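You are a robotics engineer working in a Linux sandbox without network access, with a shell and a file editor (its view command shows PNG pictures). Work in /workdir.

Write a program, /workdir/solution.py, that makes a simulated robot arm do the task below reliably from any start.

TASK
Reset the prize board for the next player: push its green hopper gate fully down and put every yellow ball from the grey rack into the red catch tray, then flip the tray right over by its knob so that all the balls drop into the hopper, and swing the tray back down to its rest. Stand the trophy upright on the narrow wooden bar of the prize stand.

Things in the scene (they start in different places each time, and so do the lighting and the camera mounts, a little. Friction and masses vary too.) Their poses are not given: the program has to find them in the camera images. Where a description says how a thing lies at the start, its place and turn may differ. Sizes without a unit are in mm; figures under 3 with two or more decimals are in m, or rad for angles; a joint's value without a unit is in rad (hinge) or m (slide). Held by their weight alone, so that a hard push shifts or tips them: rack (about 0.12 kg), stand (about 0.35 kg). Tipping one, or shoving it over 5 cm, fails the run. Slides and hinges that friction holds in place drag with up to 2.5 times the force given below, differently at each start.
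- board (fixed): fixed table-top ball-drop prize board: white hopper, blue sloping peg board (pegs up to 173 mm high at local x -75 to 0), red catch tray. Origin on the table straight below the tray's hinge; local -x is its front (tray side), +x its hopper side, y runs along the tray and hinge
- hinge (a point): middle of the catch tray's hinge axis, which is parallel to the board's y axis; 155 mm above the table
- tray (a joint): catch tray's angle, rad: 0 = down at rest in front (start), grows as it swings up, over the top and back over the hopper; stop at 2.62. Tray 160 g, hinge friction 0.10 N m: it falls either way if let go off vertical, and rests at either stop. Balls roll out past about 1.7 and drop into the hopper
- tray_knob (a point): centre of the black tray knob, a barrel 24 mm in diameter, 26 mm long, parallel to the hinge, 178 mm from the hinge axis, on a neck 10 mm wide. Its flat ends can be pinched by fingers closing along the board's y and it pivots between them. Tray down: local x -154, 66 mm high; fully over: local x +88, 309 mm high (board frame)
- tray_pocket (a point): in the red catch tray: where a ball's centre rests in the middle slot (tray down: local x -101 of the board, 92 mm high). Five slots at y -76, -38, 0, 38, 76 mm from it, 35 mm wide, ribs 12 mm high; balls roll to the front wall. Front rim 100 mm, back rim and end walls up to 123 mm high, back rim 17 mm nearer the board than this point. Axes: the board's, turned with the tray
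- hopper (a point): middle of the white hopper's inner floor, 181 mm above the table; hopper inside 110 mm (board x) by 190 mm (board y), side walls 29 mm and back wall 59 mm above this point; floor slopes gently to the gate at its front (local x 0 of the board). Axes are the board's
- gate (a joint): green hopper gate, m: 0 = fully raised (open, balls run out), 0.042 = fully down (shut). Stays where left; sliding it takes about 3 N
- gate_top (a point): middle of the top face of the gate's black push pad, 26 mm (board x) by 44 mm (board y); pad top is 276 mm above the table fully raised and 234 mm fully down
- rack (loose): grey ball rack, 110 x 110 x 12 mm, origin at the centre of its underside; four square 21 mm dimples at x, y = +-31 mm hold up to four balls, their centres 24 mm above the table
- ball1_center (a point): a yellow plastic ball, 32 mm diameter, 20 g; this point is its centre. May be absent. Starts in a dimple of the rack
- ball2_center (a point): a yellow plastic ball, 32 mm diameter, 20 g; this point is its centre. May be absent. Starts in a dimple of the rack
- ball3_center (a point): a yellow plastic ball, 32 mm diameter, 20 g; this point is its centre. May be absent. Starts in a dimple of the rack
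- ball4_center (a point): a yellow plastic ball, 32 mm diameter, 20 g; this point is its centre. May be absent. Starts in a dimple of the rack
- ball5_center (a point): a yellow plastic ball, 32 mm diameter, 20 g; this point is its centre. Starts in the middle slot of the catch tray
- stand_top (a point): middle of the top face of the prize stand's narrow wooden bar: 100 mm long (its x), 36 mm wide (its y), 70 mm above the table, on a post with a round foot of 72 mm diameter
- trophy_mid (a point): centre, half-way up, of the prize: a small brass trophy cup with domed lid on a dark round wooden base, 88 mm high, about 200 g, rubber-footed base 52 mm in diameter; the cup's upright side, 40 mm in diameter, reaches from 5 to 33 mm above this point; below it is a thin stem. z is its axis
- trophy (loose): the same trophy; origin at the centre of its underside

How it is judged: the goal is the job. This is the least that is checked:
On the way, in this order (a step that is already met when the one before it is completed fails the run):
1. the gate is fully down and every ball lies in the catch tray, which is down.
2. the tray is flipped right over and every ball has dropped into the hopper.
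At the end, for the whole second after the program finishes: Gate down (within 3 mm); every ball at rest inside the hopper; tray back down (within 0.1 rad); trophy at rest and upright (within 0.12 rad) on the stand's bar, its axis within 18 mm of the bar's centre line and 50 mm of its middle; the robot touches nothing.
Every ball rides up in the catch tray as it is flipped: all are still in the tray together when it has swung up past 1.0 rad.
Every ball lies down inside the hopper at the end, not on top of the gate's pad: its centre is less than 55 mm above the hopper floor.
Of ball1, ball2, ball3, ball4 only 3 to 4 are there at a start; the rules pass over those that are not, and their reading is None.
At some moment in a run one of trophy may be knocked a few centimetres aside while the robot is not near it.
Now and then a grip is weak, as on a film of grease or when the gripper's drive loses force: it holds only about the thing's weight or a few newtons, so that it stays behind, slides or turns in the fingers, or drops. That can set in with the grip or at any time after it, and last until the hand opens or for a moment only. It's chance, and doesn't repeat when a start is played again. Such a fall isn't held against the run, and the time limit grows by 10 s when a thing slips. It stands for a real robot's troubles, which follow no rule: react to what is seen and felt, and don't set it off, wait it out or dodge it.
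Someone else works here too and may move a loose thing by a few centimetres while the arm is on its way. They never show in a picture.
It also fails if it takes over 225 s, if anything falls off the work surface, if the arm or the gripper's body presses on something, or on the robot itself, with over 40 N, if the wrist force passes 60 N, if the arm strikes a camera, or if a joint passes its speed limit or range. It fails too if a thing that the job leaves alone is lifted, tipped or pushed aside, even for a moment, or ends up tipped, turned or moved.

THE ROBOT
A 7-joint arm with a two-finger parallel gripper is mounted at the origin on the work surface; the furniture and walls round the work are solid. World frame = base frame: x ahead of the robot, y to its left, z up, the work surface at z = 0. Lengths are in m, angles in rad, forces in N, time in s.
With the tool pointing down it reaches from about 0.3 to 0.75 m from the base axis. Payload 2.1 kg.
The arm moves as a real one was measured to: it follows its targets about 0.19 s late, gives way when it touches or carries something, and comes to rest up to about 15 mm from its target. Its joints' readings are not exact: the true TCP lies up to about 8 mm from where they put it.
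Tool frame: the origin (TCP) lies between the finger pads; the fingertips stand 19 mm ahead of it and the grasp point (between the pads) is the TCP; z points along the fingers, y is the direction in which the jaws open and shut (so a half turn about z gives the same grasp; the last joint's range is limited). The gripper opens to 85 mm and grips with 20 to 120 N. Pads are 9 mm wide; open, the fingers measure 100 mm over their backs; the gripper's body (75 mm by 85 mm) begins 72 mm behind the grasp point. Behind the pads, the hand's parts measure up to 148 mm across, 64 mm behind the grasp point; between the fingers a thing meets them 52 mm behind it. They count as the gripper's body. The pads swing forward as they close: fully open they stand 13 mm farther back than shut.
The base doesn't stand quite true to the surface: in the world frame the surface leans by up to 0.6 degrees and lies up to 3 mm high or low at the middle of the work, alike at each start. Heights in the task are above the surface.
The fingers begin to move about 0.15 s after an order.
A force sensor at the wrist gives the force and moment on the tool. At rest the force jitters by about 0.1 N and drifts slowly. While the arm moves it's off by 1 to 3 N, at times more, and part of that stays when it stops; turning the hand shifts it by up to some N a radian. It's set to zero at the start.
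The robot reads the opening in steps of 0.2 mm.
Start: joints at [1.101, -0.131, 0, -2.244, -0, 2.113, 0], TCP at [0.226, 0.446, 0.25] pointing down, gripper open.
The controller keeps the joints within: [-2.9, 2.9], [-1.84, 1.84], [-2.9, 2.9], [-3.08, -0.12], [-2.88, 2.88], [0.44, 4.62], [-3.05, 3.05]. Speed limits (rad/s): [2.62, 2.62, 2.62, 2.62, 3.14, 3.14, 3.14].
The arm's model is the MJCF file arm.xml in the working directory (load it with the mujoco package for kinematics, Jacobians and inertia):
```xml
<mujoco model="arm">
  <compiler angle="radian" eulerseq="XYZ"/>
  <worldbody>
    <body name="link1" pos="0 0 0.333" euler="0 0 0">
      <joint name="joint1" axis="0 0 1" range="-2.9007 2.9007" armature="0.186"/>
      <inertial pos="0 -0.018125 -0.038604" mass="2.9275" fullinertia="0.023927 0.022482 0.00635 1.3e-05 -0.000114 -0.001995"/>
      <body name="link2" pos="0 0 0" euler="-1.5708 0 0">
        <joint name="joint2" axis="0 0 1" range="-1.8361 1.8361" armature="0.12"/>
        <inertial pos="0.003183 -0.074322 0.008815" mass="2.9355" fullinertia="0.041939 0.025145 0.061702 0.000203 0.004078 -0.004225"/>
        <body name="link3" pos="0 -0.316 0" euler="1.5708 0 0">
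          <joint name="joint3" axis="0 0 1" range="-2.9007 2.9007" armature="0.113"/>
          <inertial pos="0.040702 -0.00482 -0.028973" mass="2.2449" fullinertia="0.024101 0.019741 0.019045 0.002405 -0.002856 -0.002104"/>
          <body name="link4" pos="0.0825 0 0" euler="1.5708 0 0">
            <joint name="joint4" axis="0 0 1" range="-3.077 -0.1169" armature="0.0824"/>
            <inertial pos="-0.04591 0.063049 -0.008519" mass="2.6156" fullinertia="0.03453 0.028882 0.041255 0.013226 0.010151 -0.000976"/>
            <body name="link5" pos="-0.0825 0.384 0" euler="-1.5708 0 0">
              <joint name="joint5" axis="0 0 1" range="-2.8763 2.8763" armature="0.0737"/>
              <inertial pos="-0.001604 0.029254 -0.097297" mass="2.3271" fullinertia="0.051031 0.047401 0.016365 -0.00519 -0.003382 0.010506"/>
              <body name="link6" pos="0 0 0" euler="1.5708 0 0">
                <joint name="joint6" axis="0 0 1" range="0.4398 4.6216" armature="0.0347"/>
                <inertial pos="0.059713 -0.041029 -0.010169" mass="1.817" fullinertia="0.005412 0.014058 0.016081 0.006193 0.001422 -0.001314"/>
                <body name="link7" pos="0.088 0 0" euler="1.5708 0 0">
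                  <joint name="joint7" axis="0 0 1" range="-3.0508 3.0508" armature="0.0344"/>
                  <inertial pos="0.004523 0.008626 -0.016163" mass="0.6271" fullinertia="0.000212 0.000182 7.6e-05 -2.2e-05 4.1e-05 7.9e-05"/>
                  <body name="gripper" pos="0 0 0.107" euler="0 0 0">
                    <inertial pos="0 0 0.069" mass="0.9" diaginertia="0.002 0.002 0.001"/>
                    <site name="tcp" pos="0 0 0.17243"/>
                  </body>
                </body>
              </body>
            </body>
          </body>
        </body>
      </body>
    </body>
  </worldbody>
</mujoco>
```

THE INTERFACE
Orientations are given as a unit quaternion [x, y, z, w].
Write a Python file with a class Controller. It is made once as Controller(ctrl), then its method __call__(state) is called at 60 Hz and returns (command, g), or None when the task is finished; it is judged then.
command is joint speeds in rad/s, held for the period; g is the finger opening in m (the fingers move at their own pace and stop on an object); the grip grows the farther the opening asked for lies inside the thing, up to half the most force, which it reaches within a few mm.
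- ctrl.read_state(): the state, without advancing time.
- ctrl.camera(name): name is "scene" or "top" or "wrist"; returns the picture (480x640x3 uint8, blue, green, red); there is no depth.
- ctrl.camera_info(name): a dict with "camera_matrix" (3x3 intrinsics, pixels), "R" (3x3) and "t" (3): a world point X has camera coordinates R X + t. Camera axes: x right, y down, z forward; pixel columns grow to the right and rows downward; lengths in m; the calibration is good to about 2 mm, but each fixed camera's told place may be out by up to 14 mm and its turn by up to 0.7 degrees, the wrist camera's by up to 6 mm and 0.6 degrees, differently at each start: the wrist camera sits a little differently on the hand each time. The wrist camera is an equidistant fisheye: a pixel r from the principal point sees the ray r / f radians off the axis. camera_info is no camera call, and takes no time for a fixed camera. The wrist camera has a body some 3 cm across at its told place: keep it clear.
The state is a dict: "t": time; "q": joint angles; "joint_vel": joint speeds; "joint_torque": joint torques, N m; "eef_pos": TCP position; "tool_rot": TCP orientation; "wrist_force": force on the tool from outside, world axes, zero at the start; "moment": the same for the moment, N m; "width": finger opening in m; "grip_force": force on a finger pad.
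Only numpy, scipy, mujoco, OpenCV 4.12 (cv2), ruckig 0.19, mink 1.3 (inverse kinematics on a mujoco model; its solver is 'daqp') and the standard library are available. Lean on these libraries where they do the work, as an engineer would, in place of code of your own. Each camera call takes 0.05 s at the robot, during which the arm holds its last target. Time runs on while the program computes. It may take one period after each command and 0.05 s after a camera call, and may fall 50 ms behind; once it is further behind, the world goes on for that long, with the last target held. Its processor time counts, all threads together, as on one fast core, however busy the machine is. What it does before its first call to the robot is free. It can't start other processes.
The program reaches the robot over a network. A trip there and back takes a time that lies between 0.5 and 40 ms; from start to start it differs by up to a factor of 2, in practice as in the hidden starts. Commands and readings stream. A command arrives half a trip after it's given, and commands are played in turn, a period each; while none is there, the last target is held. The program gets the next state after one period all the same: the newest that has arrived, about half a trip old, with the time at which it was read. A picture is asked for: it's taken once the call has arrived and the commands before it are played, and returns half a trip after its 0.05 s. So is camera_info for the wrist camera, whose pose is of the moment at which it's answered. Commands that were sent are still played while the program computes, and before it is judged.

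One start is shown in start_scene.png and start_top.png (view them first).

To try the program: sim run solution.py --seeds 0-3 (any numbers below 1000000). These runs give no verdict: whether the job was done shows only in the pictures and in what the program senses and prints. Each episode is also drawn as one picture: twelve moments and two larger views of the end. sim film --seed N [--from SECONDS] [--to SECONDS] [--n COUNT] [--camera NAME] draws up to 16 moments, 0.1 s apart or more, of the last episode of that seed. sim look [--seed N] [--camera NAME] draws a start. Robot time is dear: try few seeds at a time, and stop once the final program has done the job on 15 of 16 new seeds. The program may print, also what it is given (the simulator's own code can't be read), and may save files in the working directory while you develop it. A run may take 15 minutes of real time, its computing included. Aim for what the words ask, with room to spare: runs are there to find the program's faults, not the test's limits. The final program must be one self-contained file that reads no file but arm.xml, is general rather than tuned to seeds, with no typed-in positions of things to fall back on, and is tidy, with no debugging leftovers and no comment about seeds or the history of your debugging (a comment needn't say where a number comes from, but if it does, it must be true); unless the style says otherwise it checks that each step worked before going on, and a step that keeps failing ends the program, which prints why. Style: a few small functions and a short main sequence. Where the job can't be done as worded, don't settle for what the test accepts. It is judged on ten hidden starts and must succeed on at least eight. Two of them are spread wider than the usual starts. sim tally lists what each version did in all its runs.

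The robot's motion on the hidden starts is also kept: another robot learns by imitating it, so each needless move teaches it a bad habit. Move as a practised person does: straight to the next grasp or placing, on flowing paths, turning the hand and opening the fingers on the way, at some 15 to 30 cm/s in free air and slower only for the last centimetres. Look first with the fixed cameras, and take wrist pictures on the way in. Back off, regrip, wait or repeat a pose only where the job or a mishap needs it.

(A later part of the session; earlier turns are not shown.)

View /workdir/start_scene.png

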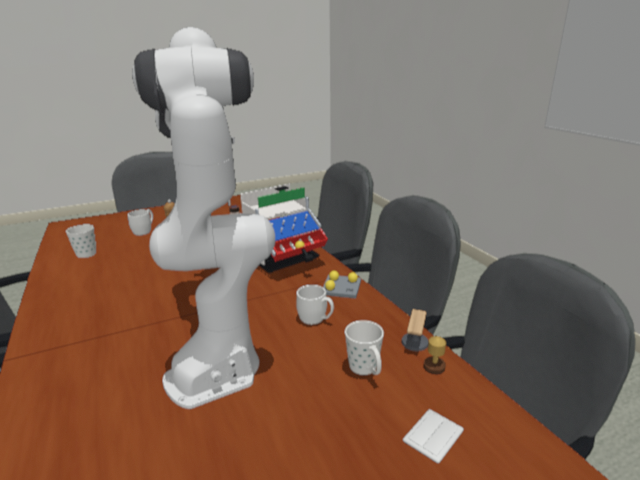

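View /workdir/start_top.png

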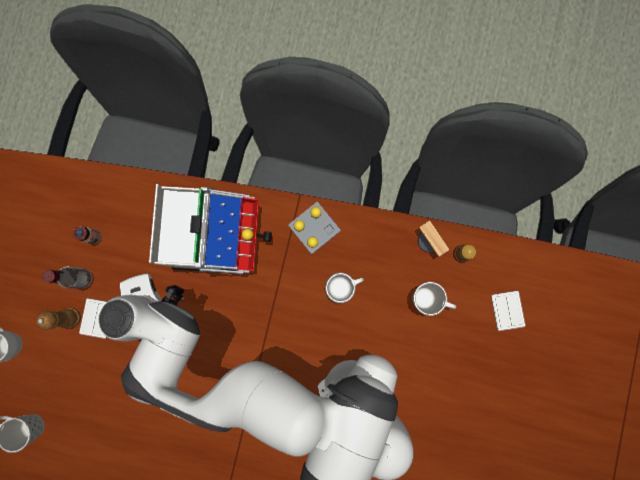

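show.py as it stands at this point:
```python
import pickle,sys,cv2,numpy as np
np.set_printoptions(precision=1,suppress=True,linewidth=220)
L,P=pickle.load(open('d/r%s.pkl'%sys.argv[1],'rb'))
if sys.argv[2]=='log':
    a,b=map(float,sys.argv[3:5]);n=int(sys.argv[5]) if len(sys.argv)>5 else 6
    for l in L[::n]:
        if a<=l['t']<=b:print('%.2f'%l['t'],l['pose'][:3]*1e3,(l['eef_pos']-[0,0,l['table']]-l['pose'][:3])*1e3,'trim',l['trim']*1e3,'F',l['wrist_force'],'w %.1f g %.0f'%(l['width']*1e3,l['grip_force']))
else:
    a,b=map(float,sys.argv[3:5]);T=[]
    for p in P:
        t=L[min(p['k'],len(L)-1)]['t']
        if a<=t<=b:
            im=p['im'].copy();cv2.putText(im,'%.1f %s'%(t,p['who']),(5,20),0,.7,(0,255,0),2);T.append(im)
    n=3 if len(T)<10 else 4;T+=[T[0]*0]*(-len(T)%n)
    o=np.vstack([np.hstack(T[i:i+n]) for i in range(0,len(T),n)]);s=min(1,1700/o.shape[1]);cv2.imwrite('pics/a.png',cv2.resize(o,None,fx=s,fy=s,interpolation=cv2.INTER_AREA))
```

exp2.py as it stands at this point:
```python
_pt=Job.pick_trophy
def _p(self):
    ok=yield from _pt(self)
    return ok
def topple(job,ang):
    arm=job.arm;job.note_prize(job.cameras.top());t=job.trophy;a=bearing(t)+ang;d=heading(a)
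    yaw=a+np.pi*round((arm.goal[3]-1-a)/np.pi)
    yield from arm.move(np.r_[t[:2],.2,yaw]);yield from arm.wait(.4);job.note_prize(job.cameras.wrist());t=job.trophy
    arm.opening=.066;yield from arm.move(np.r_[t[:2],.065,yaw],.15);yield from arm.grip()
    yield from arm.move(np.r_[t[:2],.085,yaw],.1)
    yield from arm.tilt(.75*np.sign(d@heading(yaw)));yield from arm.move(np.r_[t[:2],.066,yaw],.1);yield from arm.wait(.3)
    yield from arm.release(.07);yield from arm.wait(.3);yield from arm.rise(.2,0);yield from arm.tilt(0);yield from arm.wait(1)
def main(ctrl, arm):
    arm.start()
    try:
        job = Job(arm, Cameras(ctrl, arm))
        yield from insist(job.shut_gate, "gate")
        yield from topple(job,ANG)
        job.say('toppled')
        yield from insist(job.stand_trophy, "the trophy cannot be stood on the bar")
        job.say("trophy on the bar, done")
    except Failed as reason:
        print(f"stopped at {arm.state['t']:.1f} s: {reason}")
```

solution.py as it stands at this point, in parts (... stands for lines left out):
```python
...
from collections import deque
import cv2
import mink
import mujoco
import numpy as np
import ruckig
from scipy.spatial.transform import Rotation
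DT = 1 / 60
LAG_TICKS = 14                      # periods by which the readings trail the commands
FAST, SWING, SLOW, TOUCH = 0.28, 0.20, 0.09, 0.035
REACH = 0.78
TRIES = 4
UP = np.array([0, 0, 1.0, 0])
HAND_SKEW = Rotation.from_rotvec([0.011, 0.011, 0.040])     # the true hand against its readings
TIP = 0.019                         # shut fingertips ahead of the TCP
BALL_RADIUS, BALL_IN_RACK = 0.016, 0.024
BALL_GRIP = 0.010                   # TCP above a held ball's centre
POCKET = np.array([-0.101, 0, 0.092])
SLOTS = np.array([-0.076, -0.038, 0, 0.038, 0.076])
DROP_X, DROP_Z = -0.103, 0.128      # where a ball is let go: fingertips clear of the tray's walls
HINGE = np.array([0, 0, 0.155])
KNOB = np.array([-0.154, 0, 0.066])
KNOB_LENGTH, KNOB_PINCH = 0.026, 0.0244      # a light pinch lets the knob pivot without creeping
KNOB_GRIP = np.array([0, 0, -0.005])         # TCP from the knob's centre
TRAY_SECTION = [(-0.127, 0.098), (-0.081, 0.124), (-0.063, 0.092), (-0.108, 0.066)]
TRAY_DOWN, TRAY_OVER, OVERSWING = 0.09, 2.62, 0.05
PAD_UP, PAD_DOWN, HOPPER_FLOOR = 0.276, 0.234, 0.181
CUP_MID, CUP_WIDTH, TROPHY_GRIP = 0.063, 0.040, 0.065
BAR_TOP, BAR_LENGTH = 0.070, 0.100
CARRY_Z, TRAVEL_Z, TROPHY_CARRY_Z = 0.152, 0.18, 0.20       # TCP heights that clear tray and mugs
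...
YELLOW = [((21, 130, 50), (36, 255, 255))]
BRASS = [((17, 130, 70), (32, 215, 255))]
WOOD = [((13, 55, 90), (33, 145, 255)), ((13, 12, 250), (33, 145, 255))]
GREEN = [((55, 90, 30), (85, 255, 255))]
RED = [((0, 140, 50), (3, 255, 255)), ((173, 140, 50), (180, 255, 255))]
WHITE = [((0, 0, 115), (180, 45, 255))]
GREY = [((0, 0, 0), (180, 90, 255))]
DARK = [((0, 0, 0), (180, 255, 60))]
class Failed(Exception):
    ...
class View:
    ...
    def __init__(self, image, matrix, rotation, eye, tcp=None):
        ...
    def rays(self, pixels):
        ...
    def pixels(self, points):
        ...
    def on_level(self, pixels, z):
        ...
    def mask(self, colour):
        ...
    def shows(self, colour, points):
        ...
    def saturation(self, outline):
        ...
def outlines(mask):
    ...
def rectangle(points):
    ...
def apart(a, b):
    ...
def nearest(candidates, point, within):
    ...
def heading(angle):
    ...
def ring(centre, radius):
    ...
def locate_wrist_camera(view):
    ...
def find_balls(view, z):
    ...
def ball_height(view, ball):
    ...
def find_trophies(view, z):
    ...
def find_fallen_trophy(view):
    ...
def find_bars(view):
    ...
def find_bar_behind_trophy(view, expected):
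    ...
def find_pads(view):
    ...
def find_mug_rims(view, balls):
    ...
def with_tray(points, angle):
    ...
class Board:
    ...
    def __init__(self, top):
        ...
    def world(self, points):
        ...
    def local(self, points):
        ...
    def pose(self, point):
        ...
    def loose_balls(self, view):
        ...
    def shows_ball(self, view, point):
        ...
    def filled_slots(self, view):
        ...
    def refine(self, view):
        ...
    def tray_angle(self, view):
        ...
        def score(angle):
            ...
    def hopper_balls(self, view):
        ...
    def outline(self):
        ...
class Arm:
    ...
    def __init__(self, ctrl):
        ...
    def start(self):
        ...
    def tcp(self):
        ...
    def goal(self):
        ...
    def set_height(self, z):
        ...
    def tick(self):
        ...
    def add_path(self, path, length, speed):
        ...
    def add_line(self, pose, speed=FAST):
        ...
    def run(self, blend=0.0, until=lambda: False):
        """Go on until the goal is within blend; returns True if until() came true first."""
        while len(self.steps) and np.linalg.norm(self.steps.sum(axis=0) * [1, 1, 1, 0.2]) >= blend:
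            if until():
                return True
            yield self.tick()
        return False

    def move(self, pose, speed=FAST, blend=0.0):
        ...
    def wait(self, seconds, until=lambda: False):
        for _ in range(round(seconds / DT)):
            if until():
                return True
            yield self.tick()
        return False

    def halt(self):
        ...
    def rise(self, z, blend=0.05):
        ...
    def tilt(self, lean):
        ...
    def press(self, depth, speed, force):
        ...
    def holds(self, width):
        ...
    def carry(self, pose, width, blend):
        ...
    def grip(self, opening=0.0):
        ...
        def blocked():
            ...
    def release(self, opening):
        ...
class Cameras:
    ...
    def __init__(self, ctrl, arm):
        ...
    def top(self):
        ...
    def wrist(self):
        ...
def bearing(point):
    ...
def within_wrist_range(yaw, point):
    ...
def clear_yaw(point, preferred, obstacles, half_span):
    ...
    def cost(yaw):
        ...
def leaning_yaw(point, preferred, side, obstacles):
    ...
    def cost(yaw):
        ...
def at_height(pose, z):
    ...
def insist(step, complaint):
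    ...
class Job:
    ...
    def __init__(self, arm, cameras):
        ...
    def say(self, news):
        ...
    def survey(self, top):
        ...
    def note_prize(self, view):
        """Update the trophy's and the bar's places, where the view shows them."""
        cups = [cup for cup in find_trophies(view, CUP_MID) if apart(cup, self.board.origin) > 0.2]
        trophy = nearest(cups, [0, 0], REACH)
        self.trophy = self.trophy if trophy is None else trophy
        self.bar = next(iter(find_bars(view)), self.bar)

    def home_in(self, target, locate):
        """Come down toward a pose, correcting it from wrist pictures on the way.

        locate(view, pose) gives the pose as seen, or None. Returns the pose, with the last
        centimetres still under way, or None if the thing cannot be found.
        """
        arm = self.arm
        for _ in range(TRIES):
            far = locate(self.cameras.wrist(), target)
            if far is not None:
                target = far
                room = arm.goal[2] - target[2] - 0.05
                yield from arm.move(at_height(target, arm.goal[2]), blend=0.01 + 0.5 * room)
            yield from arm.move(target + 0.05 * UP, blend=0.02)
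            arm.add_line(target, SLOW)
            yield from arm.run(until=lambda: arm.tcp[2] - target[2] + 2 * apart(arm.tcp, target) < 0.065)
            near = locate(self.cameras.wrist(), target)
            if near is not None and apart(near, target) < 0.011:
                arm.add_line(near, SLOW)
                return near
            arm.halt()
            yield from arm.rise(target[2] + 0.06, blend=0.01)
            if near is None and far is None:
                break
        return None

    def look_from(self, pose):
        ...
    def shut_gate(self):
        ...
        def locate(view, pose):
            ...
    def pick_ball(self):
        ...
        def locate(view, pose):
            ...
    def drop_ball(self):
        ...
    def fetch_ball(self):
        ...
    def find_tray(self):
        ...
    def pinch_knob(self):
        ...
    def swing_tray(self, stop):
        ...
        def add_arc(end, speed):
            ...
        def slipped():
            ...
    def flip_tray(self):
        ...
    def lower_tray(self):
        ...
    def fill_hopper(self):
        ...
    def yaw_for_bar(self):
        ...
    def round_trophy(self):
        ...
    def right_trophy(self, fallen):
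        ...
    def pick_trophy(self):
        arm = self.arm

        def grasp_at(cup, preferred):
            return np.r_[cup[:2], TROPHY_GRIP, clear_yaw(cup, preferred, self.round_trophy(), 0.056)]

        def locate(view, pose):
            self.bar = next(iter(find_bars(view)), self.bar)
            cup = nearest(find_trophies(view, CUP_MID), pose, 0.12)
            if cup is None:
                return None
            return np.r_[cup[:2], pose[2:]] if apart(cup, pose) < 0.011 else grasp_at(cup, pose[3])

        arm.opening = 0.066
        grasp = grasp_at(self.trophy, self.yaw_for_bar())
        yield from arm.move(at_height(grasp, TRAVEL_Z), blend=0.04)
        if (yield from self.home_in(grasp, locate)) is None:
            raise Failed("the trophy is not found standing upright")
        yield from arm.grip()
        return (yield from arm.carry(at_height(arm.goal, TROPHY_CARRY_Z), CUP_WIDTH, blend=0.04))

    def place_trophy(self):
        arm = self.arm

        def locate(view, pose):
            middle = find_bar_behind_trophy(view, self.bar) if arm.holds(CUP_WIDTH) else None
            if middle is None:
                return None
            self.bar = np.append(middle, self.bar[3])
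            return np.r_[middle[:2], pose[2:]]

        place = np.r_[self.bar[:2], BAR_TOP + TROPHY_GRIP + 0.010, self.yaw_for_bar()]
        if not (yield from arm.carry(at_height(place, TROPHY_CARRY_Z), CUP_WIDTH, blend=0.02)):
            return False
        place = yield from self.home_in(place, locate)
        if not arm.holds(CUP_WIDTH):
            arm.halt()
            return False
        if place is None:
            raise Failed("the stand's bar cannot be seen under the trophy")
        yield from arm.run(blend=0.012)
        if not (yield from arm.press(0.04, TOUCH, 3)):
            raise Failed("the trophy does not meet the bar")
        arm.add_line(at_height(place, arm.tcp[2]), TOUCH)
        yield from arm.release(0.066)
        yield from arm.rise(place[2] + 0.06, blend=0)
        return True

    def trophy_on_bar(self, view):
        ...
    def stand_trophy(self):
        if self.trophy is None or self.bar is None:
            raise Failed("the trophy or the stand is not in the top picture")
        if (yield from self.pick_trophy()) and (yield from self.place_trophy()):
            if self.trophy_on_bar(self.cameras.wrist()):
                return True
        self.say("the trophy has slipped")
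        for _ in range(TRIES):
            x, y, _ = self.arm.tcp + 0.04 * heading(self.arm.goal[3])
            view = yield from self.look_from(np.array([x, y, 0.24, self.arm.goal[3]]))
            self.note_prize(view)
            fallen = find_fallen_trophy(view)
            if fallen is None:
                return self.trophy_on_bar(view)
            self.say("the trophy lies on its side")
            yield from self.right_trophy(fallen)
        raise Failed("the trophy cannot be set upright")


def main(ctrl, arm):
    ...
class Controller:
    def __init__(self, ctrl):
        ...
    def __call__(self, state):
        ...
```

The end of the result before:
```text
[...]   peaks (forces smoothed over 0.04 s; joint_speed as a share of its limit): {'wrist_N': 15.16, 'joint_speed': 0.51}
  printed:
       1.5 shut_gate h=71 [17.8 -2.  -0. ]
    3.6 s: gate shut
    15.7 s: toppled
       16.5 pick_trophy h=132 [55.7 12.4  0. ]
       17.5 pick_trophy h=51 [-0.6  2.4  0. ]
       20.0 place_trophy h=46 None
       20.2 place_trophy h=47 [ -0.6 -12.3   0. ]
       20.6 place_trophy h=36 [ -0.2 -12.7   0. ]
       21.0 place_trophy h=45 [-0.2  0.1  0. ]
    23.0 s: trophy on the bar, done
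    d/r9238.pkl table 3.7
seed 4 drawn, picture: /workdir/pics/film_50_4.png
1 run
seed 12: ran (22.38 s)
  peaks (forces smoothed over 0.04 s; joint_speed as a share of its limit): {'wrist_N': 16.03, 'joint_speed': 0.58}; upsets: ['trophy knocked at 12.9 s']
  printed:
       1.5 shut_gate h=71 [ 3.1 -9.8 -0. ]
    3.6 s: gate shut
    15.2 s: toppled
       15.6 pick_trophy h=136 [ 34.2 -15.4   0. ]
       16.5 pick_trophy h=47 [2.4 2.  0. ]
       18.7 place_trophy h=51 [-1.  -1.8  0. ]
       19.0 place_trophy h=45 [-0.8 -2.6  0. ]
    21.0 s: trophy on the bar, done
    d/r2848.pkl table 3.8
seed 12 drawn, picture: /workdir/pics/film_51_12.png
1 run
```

```bash
cd /workdir; python - <<'E'
s=open('solution.py').read()
def rep(a,b):
    global s
    assert s.count(a)==1,a
    s=s.replace(a,b)
rep('def home_in(self, target, locate):','def home_in(self, target, locate, slack=0.011):')
rep('''locate(view, pose) gives the pose as seen, or None. Returns the pose, with the last
        centimetres still under way, or None if the thing cannot be found.''','''locate(view, pose) gives the pose as seen, or None. A late correction beyond slack makes
        the hand back off and come again. Returns the pose, with the last centimetres still
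        under way, or None if the thing cannot be found.''')
rep('apart(near, target) < 0.011','apart(near, target) < slack')
rep('self.home_in(place, locate)','self.home_in(place, locate, slack=0.022)')
open('solution.py','w').write(s)
E
sed -i 's/tilt(.75\*/tilt(1.05*/; s/\.066,yaw\],\.1)/.056,yaw],.1)/' exp2.py
(cat solution.py exp2.py tail.py; echo "ANG=-1.4") > f2.py;  sim run f2.py --seeds 4; (cat solution.py exp2.py tail.py; echo "ANG=-1.5") > f2.py;  sim run f2.py --seeds 12
```

```text
seed 4: ran (28.75 s, 0.05 s of it while the program computed)
  peaks (forces smoothed over 0.04 s; joint_speed as a share of its limit): {'wrist_N': 15.88, 'joint_speed': 0.33}
  printed:
       1.5 shut_gate h=71 [17.8 -2.  -0. ]
    3.6 s: gate shut
    16.9 s: toppled
       17.1 pick_trophy h=135 [44.9 47.1  0. ]
       18.2 pick_trophy h=59 [0.5 1.9 0. ]
    20.0 s: the trophy has slipped
       22.0 pick_trophy h=171 [-0.8 -0.1  0. ]
       22.8 pick_trophy h=57 [2.9 1.2 0. ]
       25.1 place_trophy h=51 None
       25.4 place_trophy h=45 [1.9 2.7 0. ]
    27.4 s: trophy on the bar, done
    d/r9238.pkl table 3.7
seed 4 drawn, picture: /workdir/pics/film_52_4.png
1 run
seed 12: ran (18.78 s)
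  peaks (forces smoothed over 0.04 s; joint_speed as a share of its limit): {'wrist_N': 16.03, 'joint_speed': 0.33}; upsets: ['trophy knocked at 13.4 s']
  printed:
       1.5 shut_gate h=71 [ 3.1 -9.8 -0. ]
    3.6 s: gate shut
    16.3 s: toppled
       16.3 pick_trophy h=135 None
       17.1 pick_trophy h=61 [50.8 92.2  0. ]
       17.4 pick_trophy h=37 None
       17.4 pick_trophy h=37 None
    stopped at 17.4 s: the trophy is not found standing upright
    d/r2848.pkl table 3.8
seed 12 drawn, picture: /workdir/pics/film_53_12.png
1 run
```

```bash
cd /workdir; python - <<'E'
import pickle,cv2,numpy as np
R=[]
for f,k in (('2848',-4),('9238',-8)):
    L,P=pickle.load(open('d/r%s.pkl'%f,'rb'));R.append(np.hstack([p['im'] for p in P[k:][:4]]))
cv2.imwrite('pics/a.png',cv2.resize(np.vstack(R),None,fx=.7,fy=.7))
E
python show.py 9238 log 19 20.2 4
```

View /workdir/pics/a.png

```text
19.03 [ 382.2 -321.1   65. ] [-0.9 -0.9  0.1] trim [-0.5 -3.9  0.6] F [ 0.2 -0.1  0. ] w 66.0 g 0
19.10 [ 382.2 -321.1   65. ] [-0.8 -0.9 -0.3] trim [-0.5 -3.9  0.6] F [ 0.4 -0.4 -0. ] w 62.5 g 0
19.17 [ 382.2 -321.1   65. ] [-0.7 -1.  -0.3] trim [-0.5 -3.9  0.6] F [ 0.1 -0.2 -0.2] w 52.6 g 0
19.23 [ 382.2 -321.1   65. ] [-0.6 -1.1 -0.3] trim [-0.5 -3.9  0.6] F [0.1 0.2 0.2] w 42.6 g 0
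19.30 [ 382.2 -321.1   65. ] [-0.3 -1.5  0.6] trim [-0.5 -3.9  0.6] F [ 0.7 -1.3 -0.6] w 37.6 g 61
19.37 [ 382.2 -321.1   65. ] [-0.4 -1.4  0.4] trim [-0.5 -3.8  0.6] F [ 0.  -0.3 -1.8] w 37.6 g 61
19.43 [ 382.2 -321.1   66. ] [-0.5 -1.4 -0.8] trim [-0.4 -3.6  0.6] F [-0.6 -0.   2.6] w 37.6 g 61
19.50 [ 382.2 -321.1   69.5] [-0.4 -1.4 -4.4] trim [-0.3 -3.4  0.5] F [-0.3 -0.1  1.9] w 37.6 g 61
19.57 [ 382.2 -321.1   76.9] [ -0.4  -1.4 -11.7] trim [-0.3 -3.1  0.5] F [ 0.2 -0.4 -0.4] w 39.1 g 11
19.63 [ 382.2 -321.1   88.2] [ -0.3  -1.5 -22.9] trim [-0.2 -2.9  0.5] F [ 0.7 -0.5 -0.6] w 39.1 g 9
19.70 [ 382.2 -321.1  103.3] [  0.   -1.8 -37.1] trim [-0.2 -2.6  0.5] F [-0.4 -0.5 -1.7] w 39.1 g 8
19.77 [ 382.2 -321.1  120.9] [  0.5  -2.2 -51.8] trim [-0.2 -2.3  0.5] F [-1.2  0.5 -2.1] w 39.1 g 8
19.83 [ 382.2 -321.1  139.4] [  0.6  -2.2 -63.8] trim [-0.3 -1.9  0.5] F [-0.9 -0.  -1.9] w 39.1 g 7
19.90 [ 382.2 -321.1  157.5] [  1.1  -2.5 -70.6] trim [-0.5 -1.5  0.5] F [ 0.2 -0.6 -1.8] w 39.1 g 5
19.97 [ 382.2 -321.   173.4] [  2.3  -3.4 -70.8] trim [-0.8 -1.   0.5] F [-0.3 -0.7 -1.4] w 33.4 g 0
20.03 [ 382.2 -321.   173.4] [  4.   -4.6 -51.5] trim [-1.3 -0.3  0.5] F [ 1.6 -0.1 -0.1] w 17.2 g 0
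20.10 [ 382.2 -321.   173.4] [  5.3  -5.5 -31.4] trim [-2.2  0.5  0.5] F [ 1.2 -0.8  1.2] w 1.7 g 0
20.17 [ 382.2 -321.   173.4] [  5.8  -5.7 -14.5] trim [-3.1  1.4  0.8] F [ 1.9 -0.4  3.4] w 3.7 g 0
```

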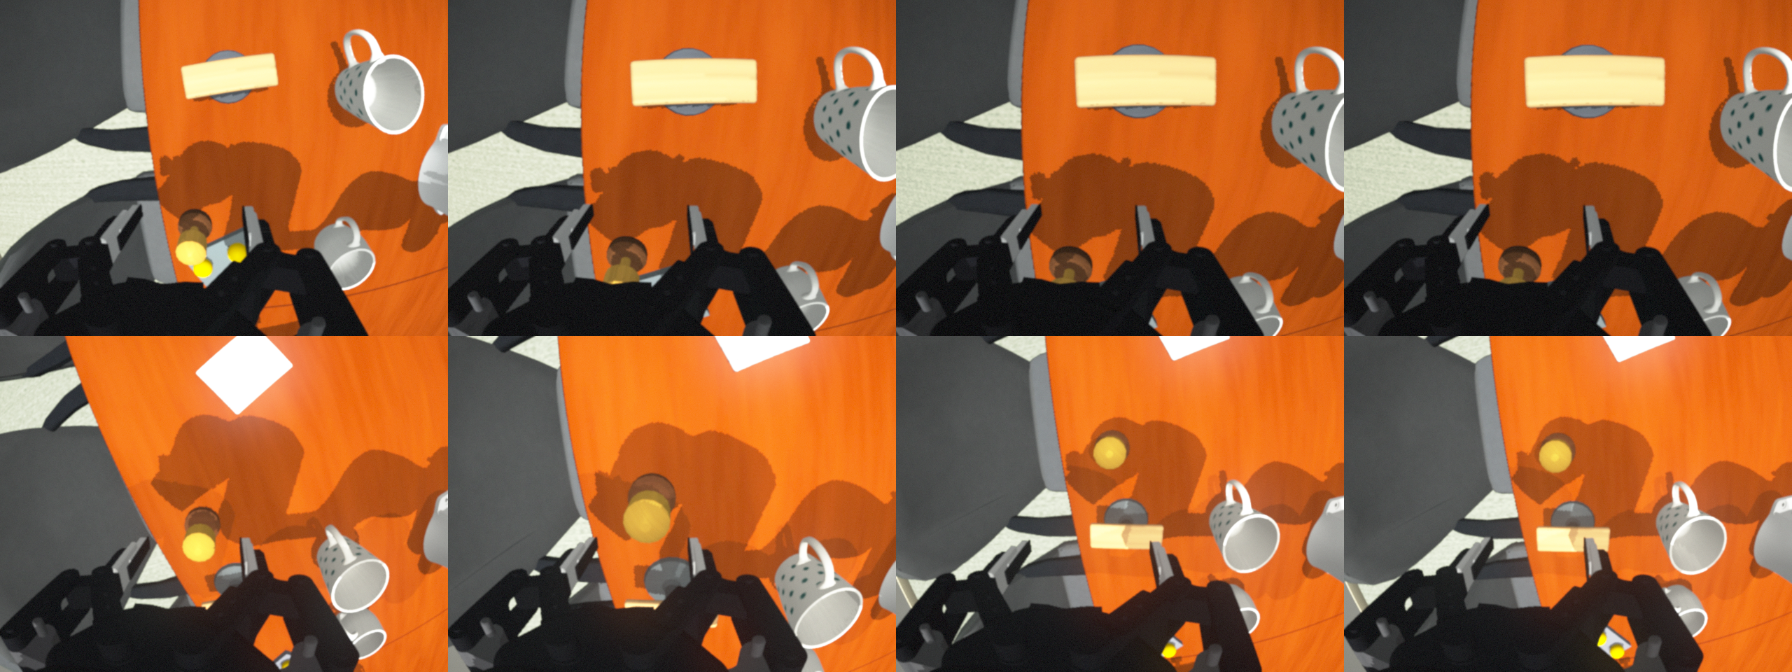

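```bash
cd /workdir; python - <<'E'
s=open('solution.py').read()
def rep(a,b):
    global s
    assert s.count(a)==1,a
    s=s.replace(a,b)
rep('''            if near is None and far is None:
                break
''','''            if near is not None:
                target = near
                yield from arm.move(at_height(target, arm.goal[2]))
            elif far is None:
                break
''')
rep('''            raise Failed("the trophy is not found standing upright")
''','''            return False
''')
rep('self.say("the trophy has slipped")','self.say("the trophy was missed or has slipped")')
rep('''            self.note_prize(view)
            fallen = find_fallen_trophy(view)
            if fallen is None:
                return self.trophy_on_bar(view)
''','''            if self.trophy_on_bar(view):
                return True
            fallen = find_fallen_trophy(view)
            if fallen is None:
                if not self.note_prize(view) and not self.note_prize(self.cameras.top()):
                    raise Failed("the trophy is not to be seen on the table")
                return False
''')
rep('''        """Update the trophy's and the bar's places, where the view shows them."""''','''        """Update the bar's and the trophy's places from a view; returns whether it shows the trophy."""''')
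rep('''        self.bar = next(iter(find_bars(view)), self.bar)

    def home_in''','''        self.bar = next(iter(find_bars(view)), self.bar)
        return trophy is not None

    def home_in''')
open('solution.py','w').write(s)
E
(cat solution.py exp.py tail.py fault.py; echo "FAULTS=['g==0 and w>.034 and z>.09']") > f2.py;  sim run f2.py --seeds 12,15,16
```

```text
seed 12: ran (11.14 s)
  peaks (forces smoothed over 0.04 s; joint_speed as a share of its limit): {'wrist_N': 16.03, 'joint_speed': 0.32}
  printed:
       1.5 shut_gate h=71 [ 3.1 -9.8 -0. ]
    3.6 s: gate shut
       6.1 pick_trophy h=129 [ 1.2 -6.7  0. ]
       6.9 pick_trophy h=57 [0.9 2.  0. ]
       FAULT 8.6 g==0 and w>.034 and z>.09
    8.8 s: the trophy was missed or has slipped
    stopped at 9.7 s: the trophy is not to be seen on the table
    d/r2848.pkl table 3.8
seed 15: ran (10.97 s)
  peaks (forces smoothed over 0.04 s; joint_speed as a share of its limit): {'wrist_N': 16.89, 'joint_speed': 0.32}
  printed:
       1.6 shut_gate h=71 [  6.9 -10.1  -0. ]
    3.7 s: gate shut
       5.9 pick_trophy h=132 [-3.3 -8.4  0. ]
       6.7 pick_trophy h=59 [-1.4  5.8  0. ]
       FAULT 8.4 g==0 and w>.034 and z>.09
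    8.6 s: the trophy was missed or has slipped
    stopped at 9.6 s: the trophy is not to be seen on the table
    d/r4411.pkl table 3.7
seed 16: ran (11.39 s)
  peaks (forces smoothed over 0.04 s; joint_speed as a share of its limit): {'wrist_N': 15.86, 'joint_speed': 0.37}; upsets: ['trophy was moved 20 mm at 6.0 s']
  printed:
       1.5 shut_gate h=71 [ 8.7 11.6 -0. ]
    3.6 s: gate shut
       6.3 pick_trophy h=127 [15.9 -9.1  0. ]
       7.2 pick_trophy h=52 [1.4 3.3 0. ]
       FAULT 8.8 g==0 and w>.034 and z>.09
    9.1 s: the trophy was missed or has slipped
    stopped at 10.0 s: the trophy is not to be seen on the table
    d/r2986.pkl table 3.6
seed 12 drawn, picture: /workdir/pics/film_56_12.png
seed 15 drawn, picture: /workdir/pics/film_56_15.png
seed 16 drawn, picture: /workdir/pics/film_56_16.png
3 run
```

```bash
cd /workdir; python - <<'E'
import pickle,cv2,numpy as np
R=[]
for f in ('2848','4411','2986'):
    L,P=pickle.load(open('d/r%s.pkl'%f,'rb'));R.append(np.vstack([p['im'] for p in P[-2:]]))
cv2.imwrite('pics/a.png',cv2.resize(np.hstack(R),None,fx=.8,fy=.8))
E
sim film --seed 15 --from 8.3 --to 9.5 --n 12 --camera wrist
```

View /workdir/pics/a.png

View /workdir/pics/part_2_15.png

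```text
picture: /workdir/pics/part_2_15.png
```

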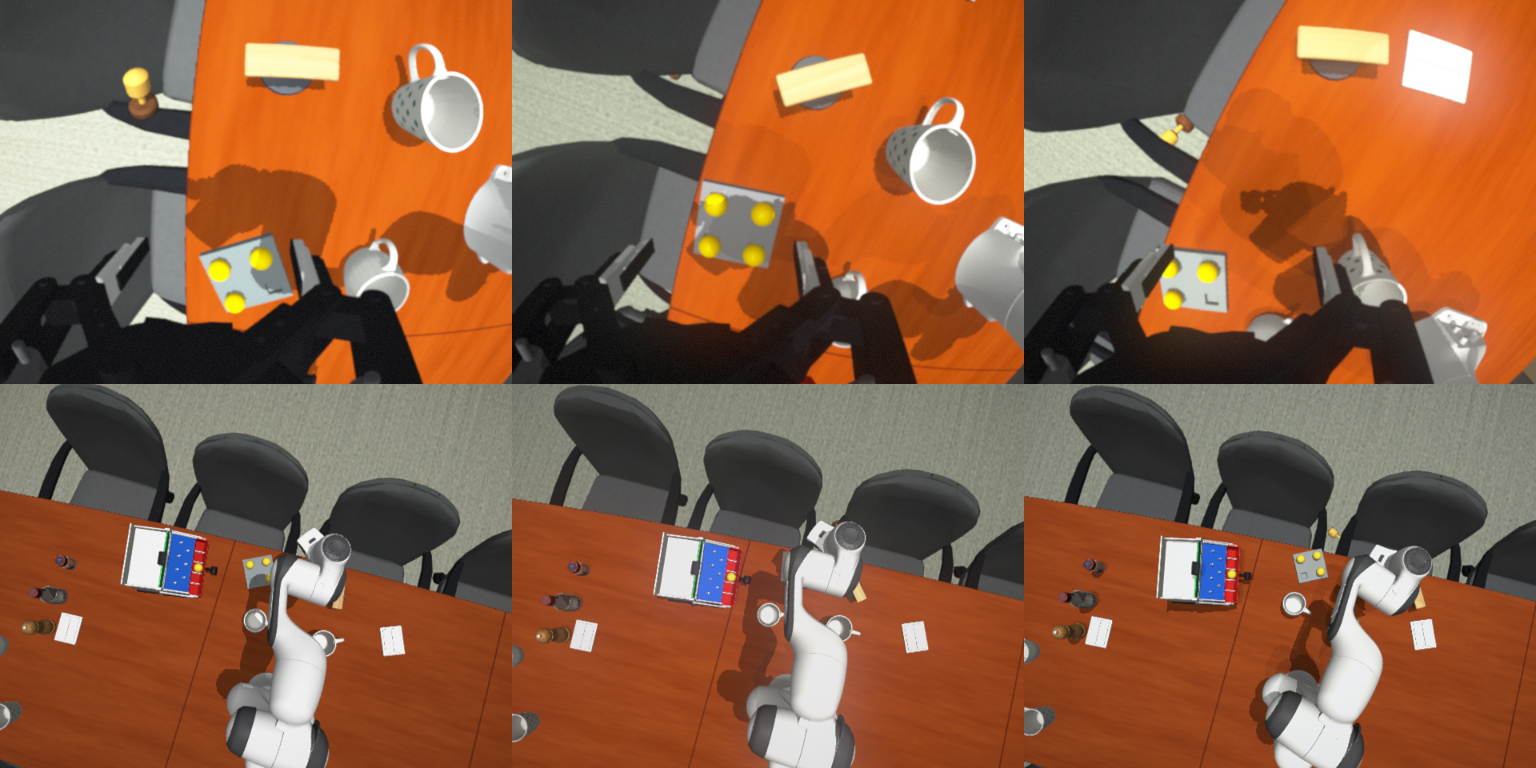

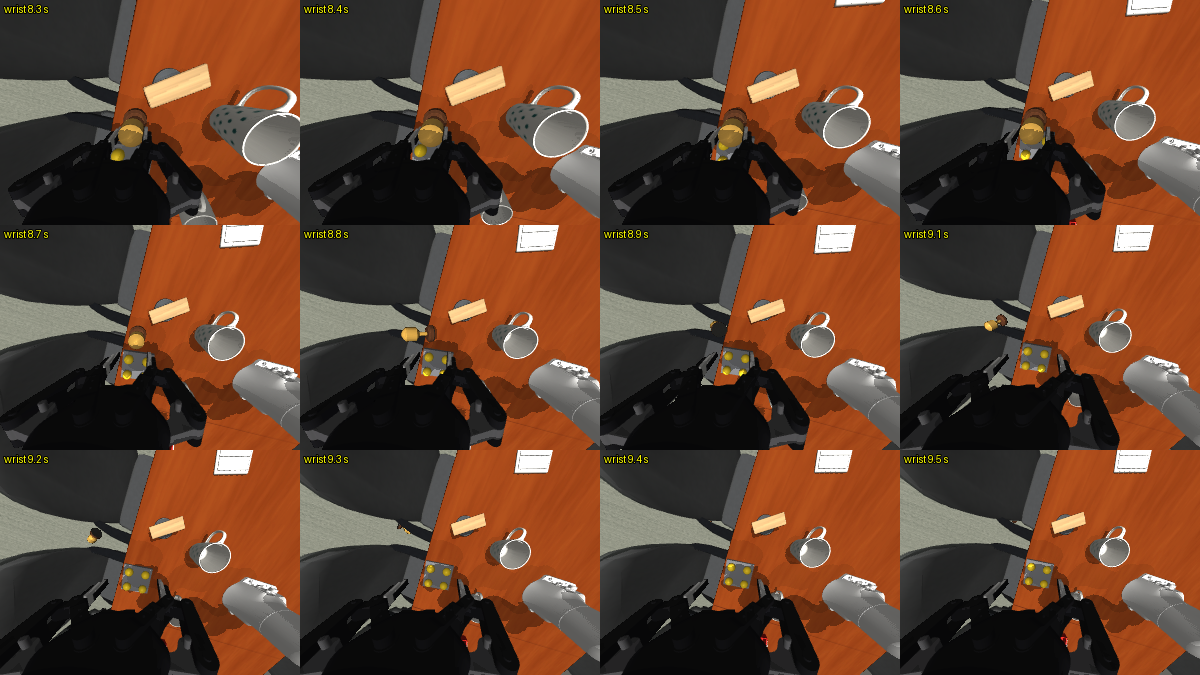

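```bash
cd /workdir; python - <<'E'
s=open('exp2.py').read()
a=s.index("    yield from arm.move(np.r_[t[:2],.085");b=s.index('def main')
s=s[:a]+'''    yield from arm.move(np.r_[t[:2],.12,yaw],.1)
    yield from arm.tilt(1.05*sg);yield from arm.move(np.r_[t[:2]+SHIFT,.12,yaw],.1);yield from arm.move(np.r_[t[:2]+SHIFT,.04,yaw],.1);yield from arm.wait(.3)
    yield from arm.release(.07);yield from arm.wait(.3);yield from arm.rise(.2,0);yield from arm.tilt(0);yield from arm.wait(1)
    job.trophy=np.r_[t[:2]+SHIFT,.063]
'''+s[b:]
s=s.replace("    arm.opening=.066;yield from","    sg=np.sign(d@heading(yaw));yield from arm.tilt(-.45*sg)\n    arm.opening=.066;yield from")
open('exp2.py','w').write(s)
E
(cat solution.py exp2.py tail.py; echo "ANG=-1.5;SHIFT=np.array([-.02,-.02])") > f2.py;  sim run f2.py --seeds 4,16
```

```text
seed 4: ran (50.62 s, 0.07 s of it while the program computed)
  peaks (forces smoothed over 0.04 s; joint_speed as a share of its limit): {'wrist_N': 15.16, 'joint_speed': 0.66}
  printed:
       1.5 shut_gate h=71 [17.8 -2.  -0. ]
    3.6 s: gate shut
    19.8 s: toppled
       20.0 pick_trophy h=135 [ -3.6 -13.6   0. ]
       20.8 pick_trophy h=61 [-1.6 -2.9  0. ]
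    22.1 s: the trophy was missed or has slipped
    24.2 s: the trophy lies on its side
       41.8 pick_trophy h=122 [8.  5.9 0. ]
       42.6 pick_trophy h=60 [-0.3  1.5  0. ]
       47.8 place_trophy h=74 None
       48.7 place_trophy h=15 None
    stopped at 49.2 s: the stand's bar cannot be seen under the trophy
    d/r9238.pkl table 3.7
seed 16: ran (46.92 s, 0.1 s of it while the program computed)
  peaks (forces smoothed over 0.04 s; joint_speed as a share of its limit): {'wrist_N': 15.86, 'joint_speed': 0.42}; upsets: ['trophy was moved 20 mm at 6.1 s']
  printed:
       1.5 shut_gate h=71 [ 8.7 11.6 -0. ]
    3.6 s: gate shut
    19.5 s: toppled
       20.2 pick_trophy h=130 [ -0.9 -14.8   0. ]
       21.0 pick_trophy h=59 [ 4.7 -5.8  0. ]
    22.3 s: the trophy was missed or has slipped
    24.4 s: the trophy lies on its side
       40.1 pick_trophy h=164 [0.8 0.5 0. ]
       41.0 pick_trophy h=54 [0.4 3.2 0. ]
       43.3 place_trophy h=56 None
       43.6 place_trophy h=44 [2.3 4.  0. ]
    45.5 s: trophy on the bar, done
    d/r2986.pkl table 3.6
seed 4 drawn, picture: /workdir/pics/film_58_4.png
seed 16 drawn, picture: /workdir/pics/film_58_16.png
2 run
```

```bash
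cd /workdir; python show.py 9238 pics 38 50; python - <<'E'
import pickle,numpy as np
np.set_printoptions(precision=2,suppress=True,linewidth=200)
L,P=pickle.load(open('d/r9238.pkl','rb'))
for l in L[::30]:
    if l['t']>24:print('%.1f'%l['t'],l['pose'],(l['eef_pos']-l['pose'][:3])*1e3,l['q'])
E
```

View /workdir/pics/a.png

```text
24.5 [ 0.34 -0.38  0.24  0.76] [1.8  1.73 3.25] [-0.85 -0.11  0.   -2.25  0.02  2.15 -1.74]
25.0 [ 0.33 -0.38  0.23  0.27] [ 0.99  3.1  10.52] [-0.86 -0.11  0.   -2.25  0.02  2.15 -1.4 ]
25.5 [ 0.33 -0.39  0.22 -0.23] [-0.03  4.59  8.96] [-0.87 -0.08  0.   -2.25  0.02  2.16 -0.91]
26.0 [ 0.33 -0.39  0.21 -0.73] [1.74 2.58 7.78] [-0.88 -0.06  0.   -2.25  0.02  2.18 -0.43]
26.5 [ 0.32 -0.4   0.2  -1.23] [2.44 1.7  8.53] [-0.89 -0.04  0.   -2.25  0.02  2.2   0.06]
27.0 [ 0.32 -0.4   0.19 -1.72] [1.85 2.46 8.07] [-0.91 -0.02  0.   -2.26  0.02  2.22  0.55]
27.5 [ 0.31 -0.41  0.18 -2.22] [0.14 2.61 7.75] [-0.92 -0.01  0.   -2.26  0.02  2.24  1.02]
28.0 [ 0.31 -0.41  0.18 -2.34] [-6.61  1.41  2.05] [-1.06  0.07 -0.   -2.2   0.37  2.12  1.02]
28.5 [ 0.31 -0.41  0.15 -2.34] [ 0.67 -4.33 28.04] [-1.14  0.17  0.   -2.1   0.52  1.98  0.89]
29.0 [ 0.31 -0.41  0.06 -2.34] [ 1.19  1.34 32.87] [-1.13  0.32  0.   -2.13  0.58  2.11  0.79]
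29.5 [ 0.31 -0.41  0.02 -2.34] [-1.23  2.06 21.46] [-1.12  0.41  0.   -2.13  0.62  2.2   0.73]
30.0 [ 0.31 -0.41  0.02 -2.34] [-0.31  0.55  6.57] [-1.12  0.45  0.   -2.11  0.63  2.22  0.71]
30.5 [ 0.31 -0.41  0.07 -2.34] [  1.    -1.68 -38.17] [-1.12  0.45  0.   -2.11  0.63  2.22  0.71]
31.0 [ 0.32 -0.41  0.18 -2.4 ] [  8.06  -9.95 -38.28] [-1.13  0.25  0.   -2.1   0.57  2.05  0.82]
31.5 [ 0.33 -0.39  0.18 -2.79] [-5.02 -6.11 -3.64] [-1.06  0.02  0.07 -2.28  0.33  2.26  1.39]
32.0 [ 0.33 -0.39  0.18 -2.79] [-0.98  6.08 -1.14] [-0.89 -0.01  0.02 -2.3   0.01  2.29  1.86]
32.5 [ 0.33 -0.39  0.18 -2.79] [-5.35  3.59  8.53] [-0.79  0.03  0.02 -2.21 -0.26  2.13  2.1 ]
33.0 [ 0.33 -0.39  0.18 -2.79] [-0.18  2.06  2.01] [-0.62  0.26  0.02 -1.99 -0.56  1.8   2.38]
33.5 [ 0.33 -0.39  0.18 -2.79] [ 3.59 -3.52 -0.18] [-0.53  0.44  0.01 -1.82 -0.69  1.57  2.47]
34.0 [ 0.33 -0.39  0.1  -2.79] [ 1.95 -1.69 52.03] [-0.53  0.5   0.01 -1.82 -0.69  1.59  2.51]
34.5 [ 0.33 -0.39  0.07 -2.79] [-3.01  2.49 13.78] [-0.53  0.61  0.01 -1.82 -0.7   1.66  2.57]
35.0 [ 0.33 -0.39  0.06 -2.79] [-2.61  3.   18.79] [-0.53  0.63  0.01 -1.82 -0.7   1.68  2.59]
35.5 [ 0.33 -0.39  0.05 -2.79] [-3.42  3.13 17.82] [-0.53  0.64  0.01 -1.82 -0.71  1.68  2.6 ]
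36.0 [ 0.33 -0.39  0.12 -2.79] [  1.25  -1.47 -48.58] [-0.53  0.65  0.01 -1.8  -0.71  1.68  2.6 ]
36.5 [ 0.33 -0.39  0.18 -2.79] [ 10.04 -10.5   -0.16] [-0.53  0.46  0.   -1.8  -0.7   1.57  2.5 ]
37.0 [ 0.33 -0.39  0.18 -2.79] [-0.02 -2.26 -0.43] [-0.62  0.25  0.   -2.   -0.54  1.83  2.39]
37.5 [ 0.33 -0.39  0.18 -2.79] [-5.5   1.56  6.47] [-0.8   0.03 -0.   -2.22 -0.21  2.15  2.09]
38.0 [ 0.32 -0.4   0.19 -2.79] [  9.52   6.74 -10.2 ] [-0.86 -0.01 -0.   -2.28 -0.02  2.25  1.91]
38.5 [ 0.29 -0.4   0.24 -2.79] [ 0.95 -3.96 -7.14] [-0.94 -0.12 -0.   -2.28 -0.02  2.17  1.83]
39.0 [ 0.29 -0.4   0.24 -2.72] [-1.65 -0.97  4.13] [-0.95 -0.15  0.   -2.28 -0.02  2.14  1.82]
39.5 [ 0.29 -0.4   0.23 -2.07] [-3.55  0.99 11.83] [-0.94 -0.14  0.   -2.28 -0.02  2.14  1.41]
40.0 [ 0.3  -0.4   0.22 -1.37] [-4.43  1.33  9.32] [-0.93 -0.12  0.   -2.29 -0.02  2.16  0.73]
40.5 [ 0.3  -0.4   0.21 -0.67] [-2.4  -1.13  8.16] [-0.91 -0.09  0.   -2.29 -0.02  2.19  0.04]
41.0 [ 0.31 -0.39  0.2   0.03] [-1.84 -1.84  9.1 ] [-0.9  -0.07  0.   -2.29 -0.02  2.21 -0.65]
41.5 [ 0.32 -0.39  0.19  0.73] [-2.52 -0.93  8.55] [-0.89 -0.05  0.   -2.3  -0.02  2.24 -1.34]
42.1 [ 0.33 -0.38  0.17  1.26] [-7.29 -4.79 19.73] [-0.88 -0.03  0.   -2.31 -0.02  2.26 -2.01]
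42.6 [ 0.33 -0.38  0.1   1.27] [-0.01  2.24 19.02] [-0.86  0.09  0.   -2.36 -0.02  2.44 -2.14]
43.1 [ 0.33 -0.38  0.07  1.27] [ 1.42  0.37 13.24] [-0.86  0.17  0.   -2.38 -0.02  2.54 -2.14]
43.6 [ 0.33 -0.38  0.07  1.27] [1.37 0.32 3.06] [-0.86  0.19  0.   -2.38 -0.02  2.56 -2.14]
44.1 [ 0.33 -0.38  0.13  1.27] [  2.21  -0.72 -56.41] [-0.86  0.18  0.   -2.38 -0.02  2.55 -2.14]
44.6 [ 0.29 -0.36  0.2   1.27] [ 35.81 -22.2  -10.81] [-0.86 -0.05  0.   -2.32 -0.02  2.28 -2.15]
45.1 [ 0.17 -0.3   0.2   1.27] [ 56.32 -40.38  -6.73] [-0.97 -0.33 -0.   -2.6  -0.02  2.24 -2.26]
45.6 [ 0.04 -0.23  0.2   1.27] [ 52.41 -35.51  -1.46] [-1.2  -0.77 -0.01 -2.91 -0.02  2.09 -2.5 ]
46.1 [-0.08 -0.16  0.2   1.27] [ 30.16 -37.56  16.9 ] [-1.21 -1.2  -0.49 -2.97 -0.48  1.67 -2.58]
46.6 [-0.2  -0.1   0.2   1.27] [ 50.28 -36.59  10.16] [-1.38 -1.7  -0.83 -2.97 -0.83  1.28 -2.81]
47.1 [-0.32 -0.03  0.2   1.27] [ 64.42 -47.34  10.42] [-1.46 -1.74 -0.98 -2.8  -1.08  1.13 -2.99]
47.6 [-0.45  0.03  0.2   1.27] [ 84.05 -82.24  20.69] [-1.29 -1.74 -1.05 -2.5  -1.28  0.98 -2.99]
48.2 [-0.5   0.06  0.18  1.27] [ 61.74 -82.01  38.32] [-1.22 -1.74 -1.09 -2.3  -1.43  0.95 -2.99]
48.7 [-0.5   0.06  0.14  1.27] [ 42.99 -75.56  20.41] [-1.25 -1.75 -1.22 -2.31 -1.54  1.03 -2.98]
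49.2 [-0.5   0.06  0.2   1.27] [ 42.19 -75.3  -25.62] [-1.27 -1.75 -1.21 -2.33 -1.55  1.04 -2.98]
```

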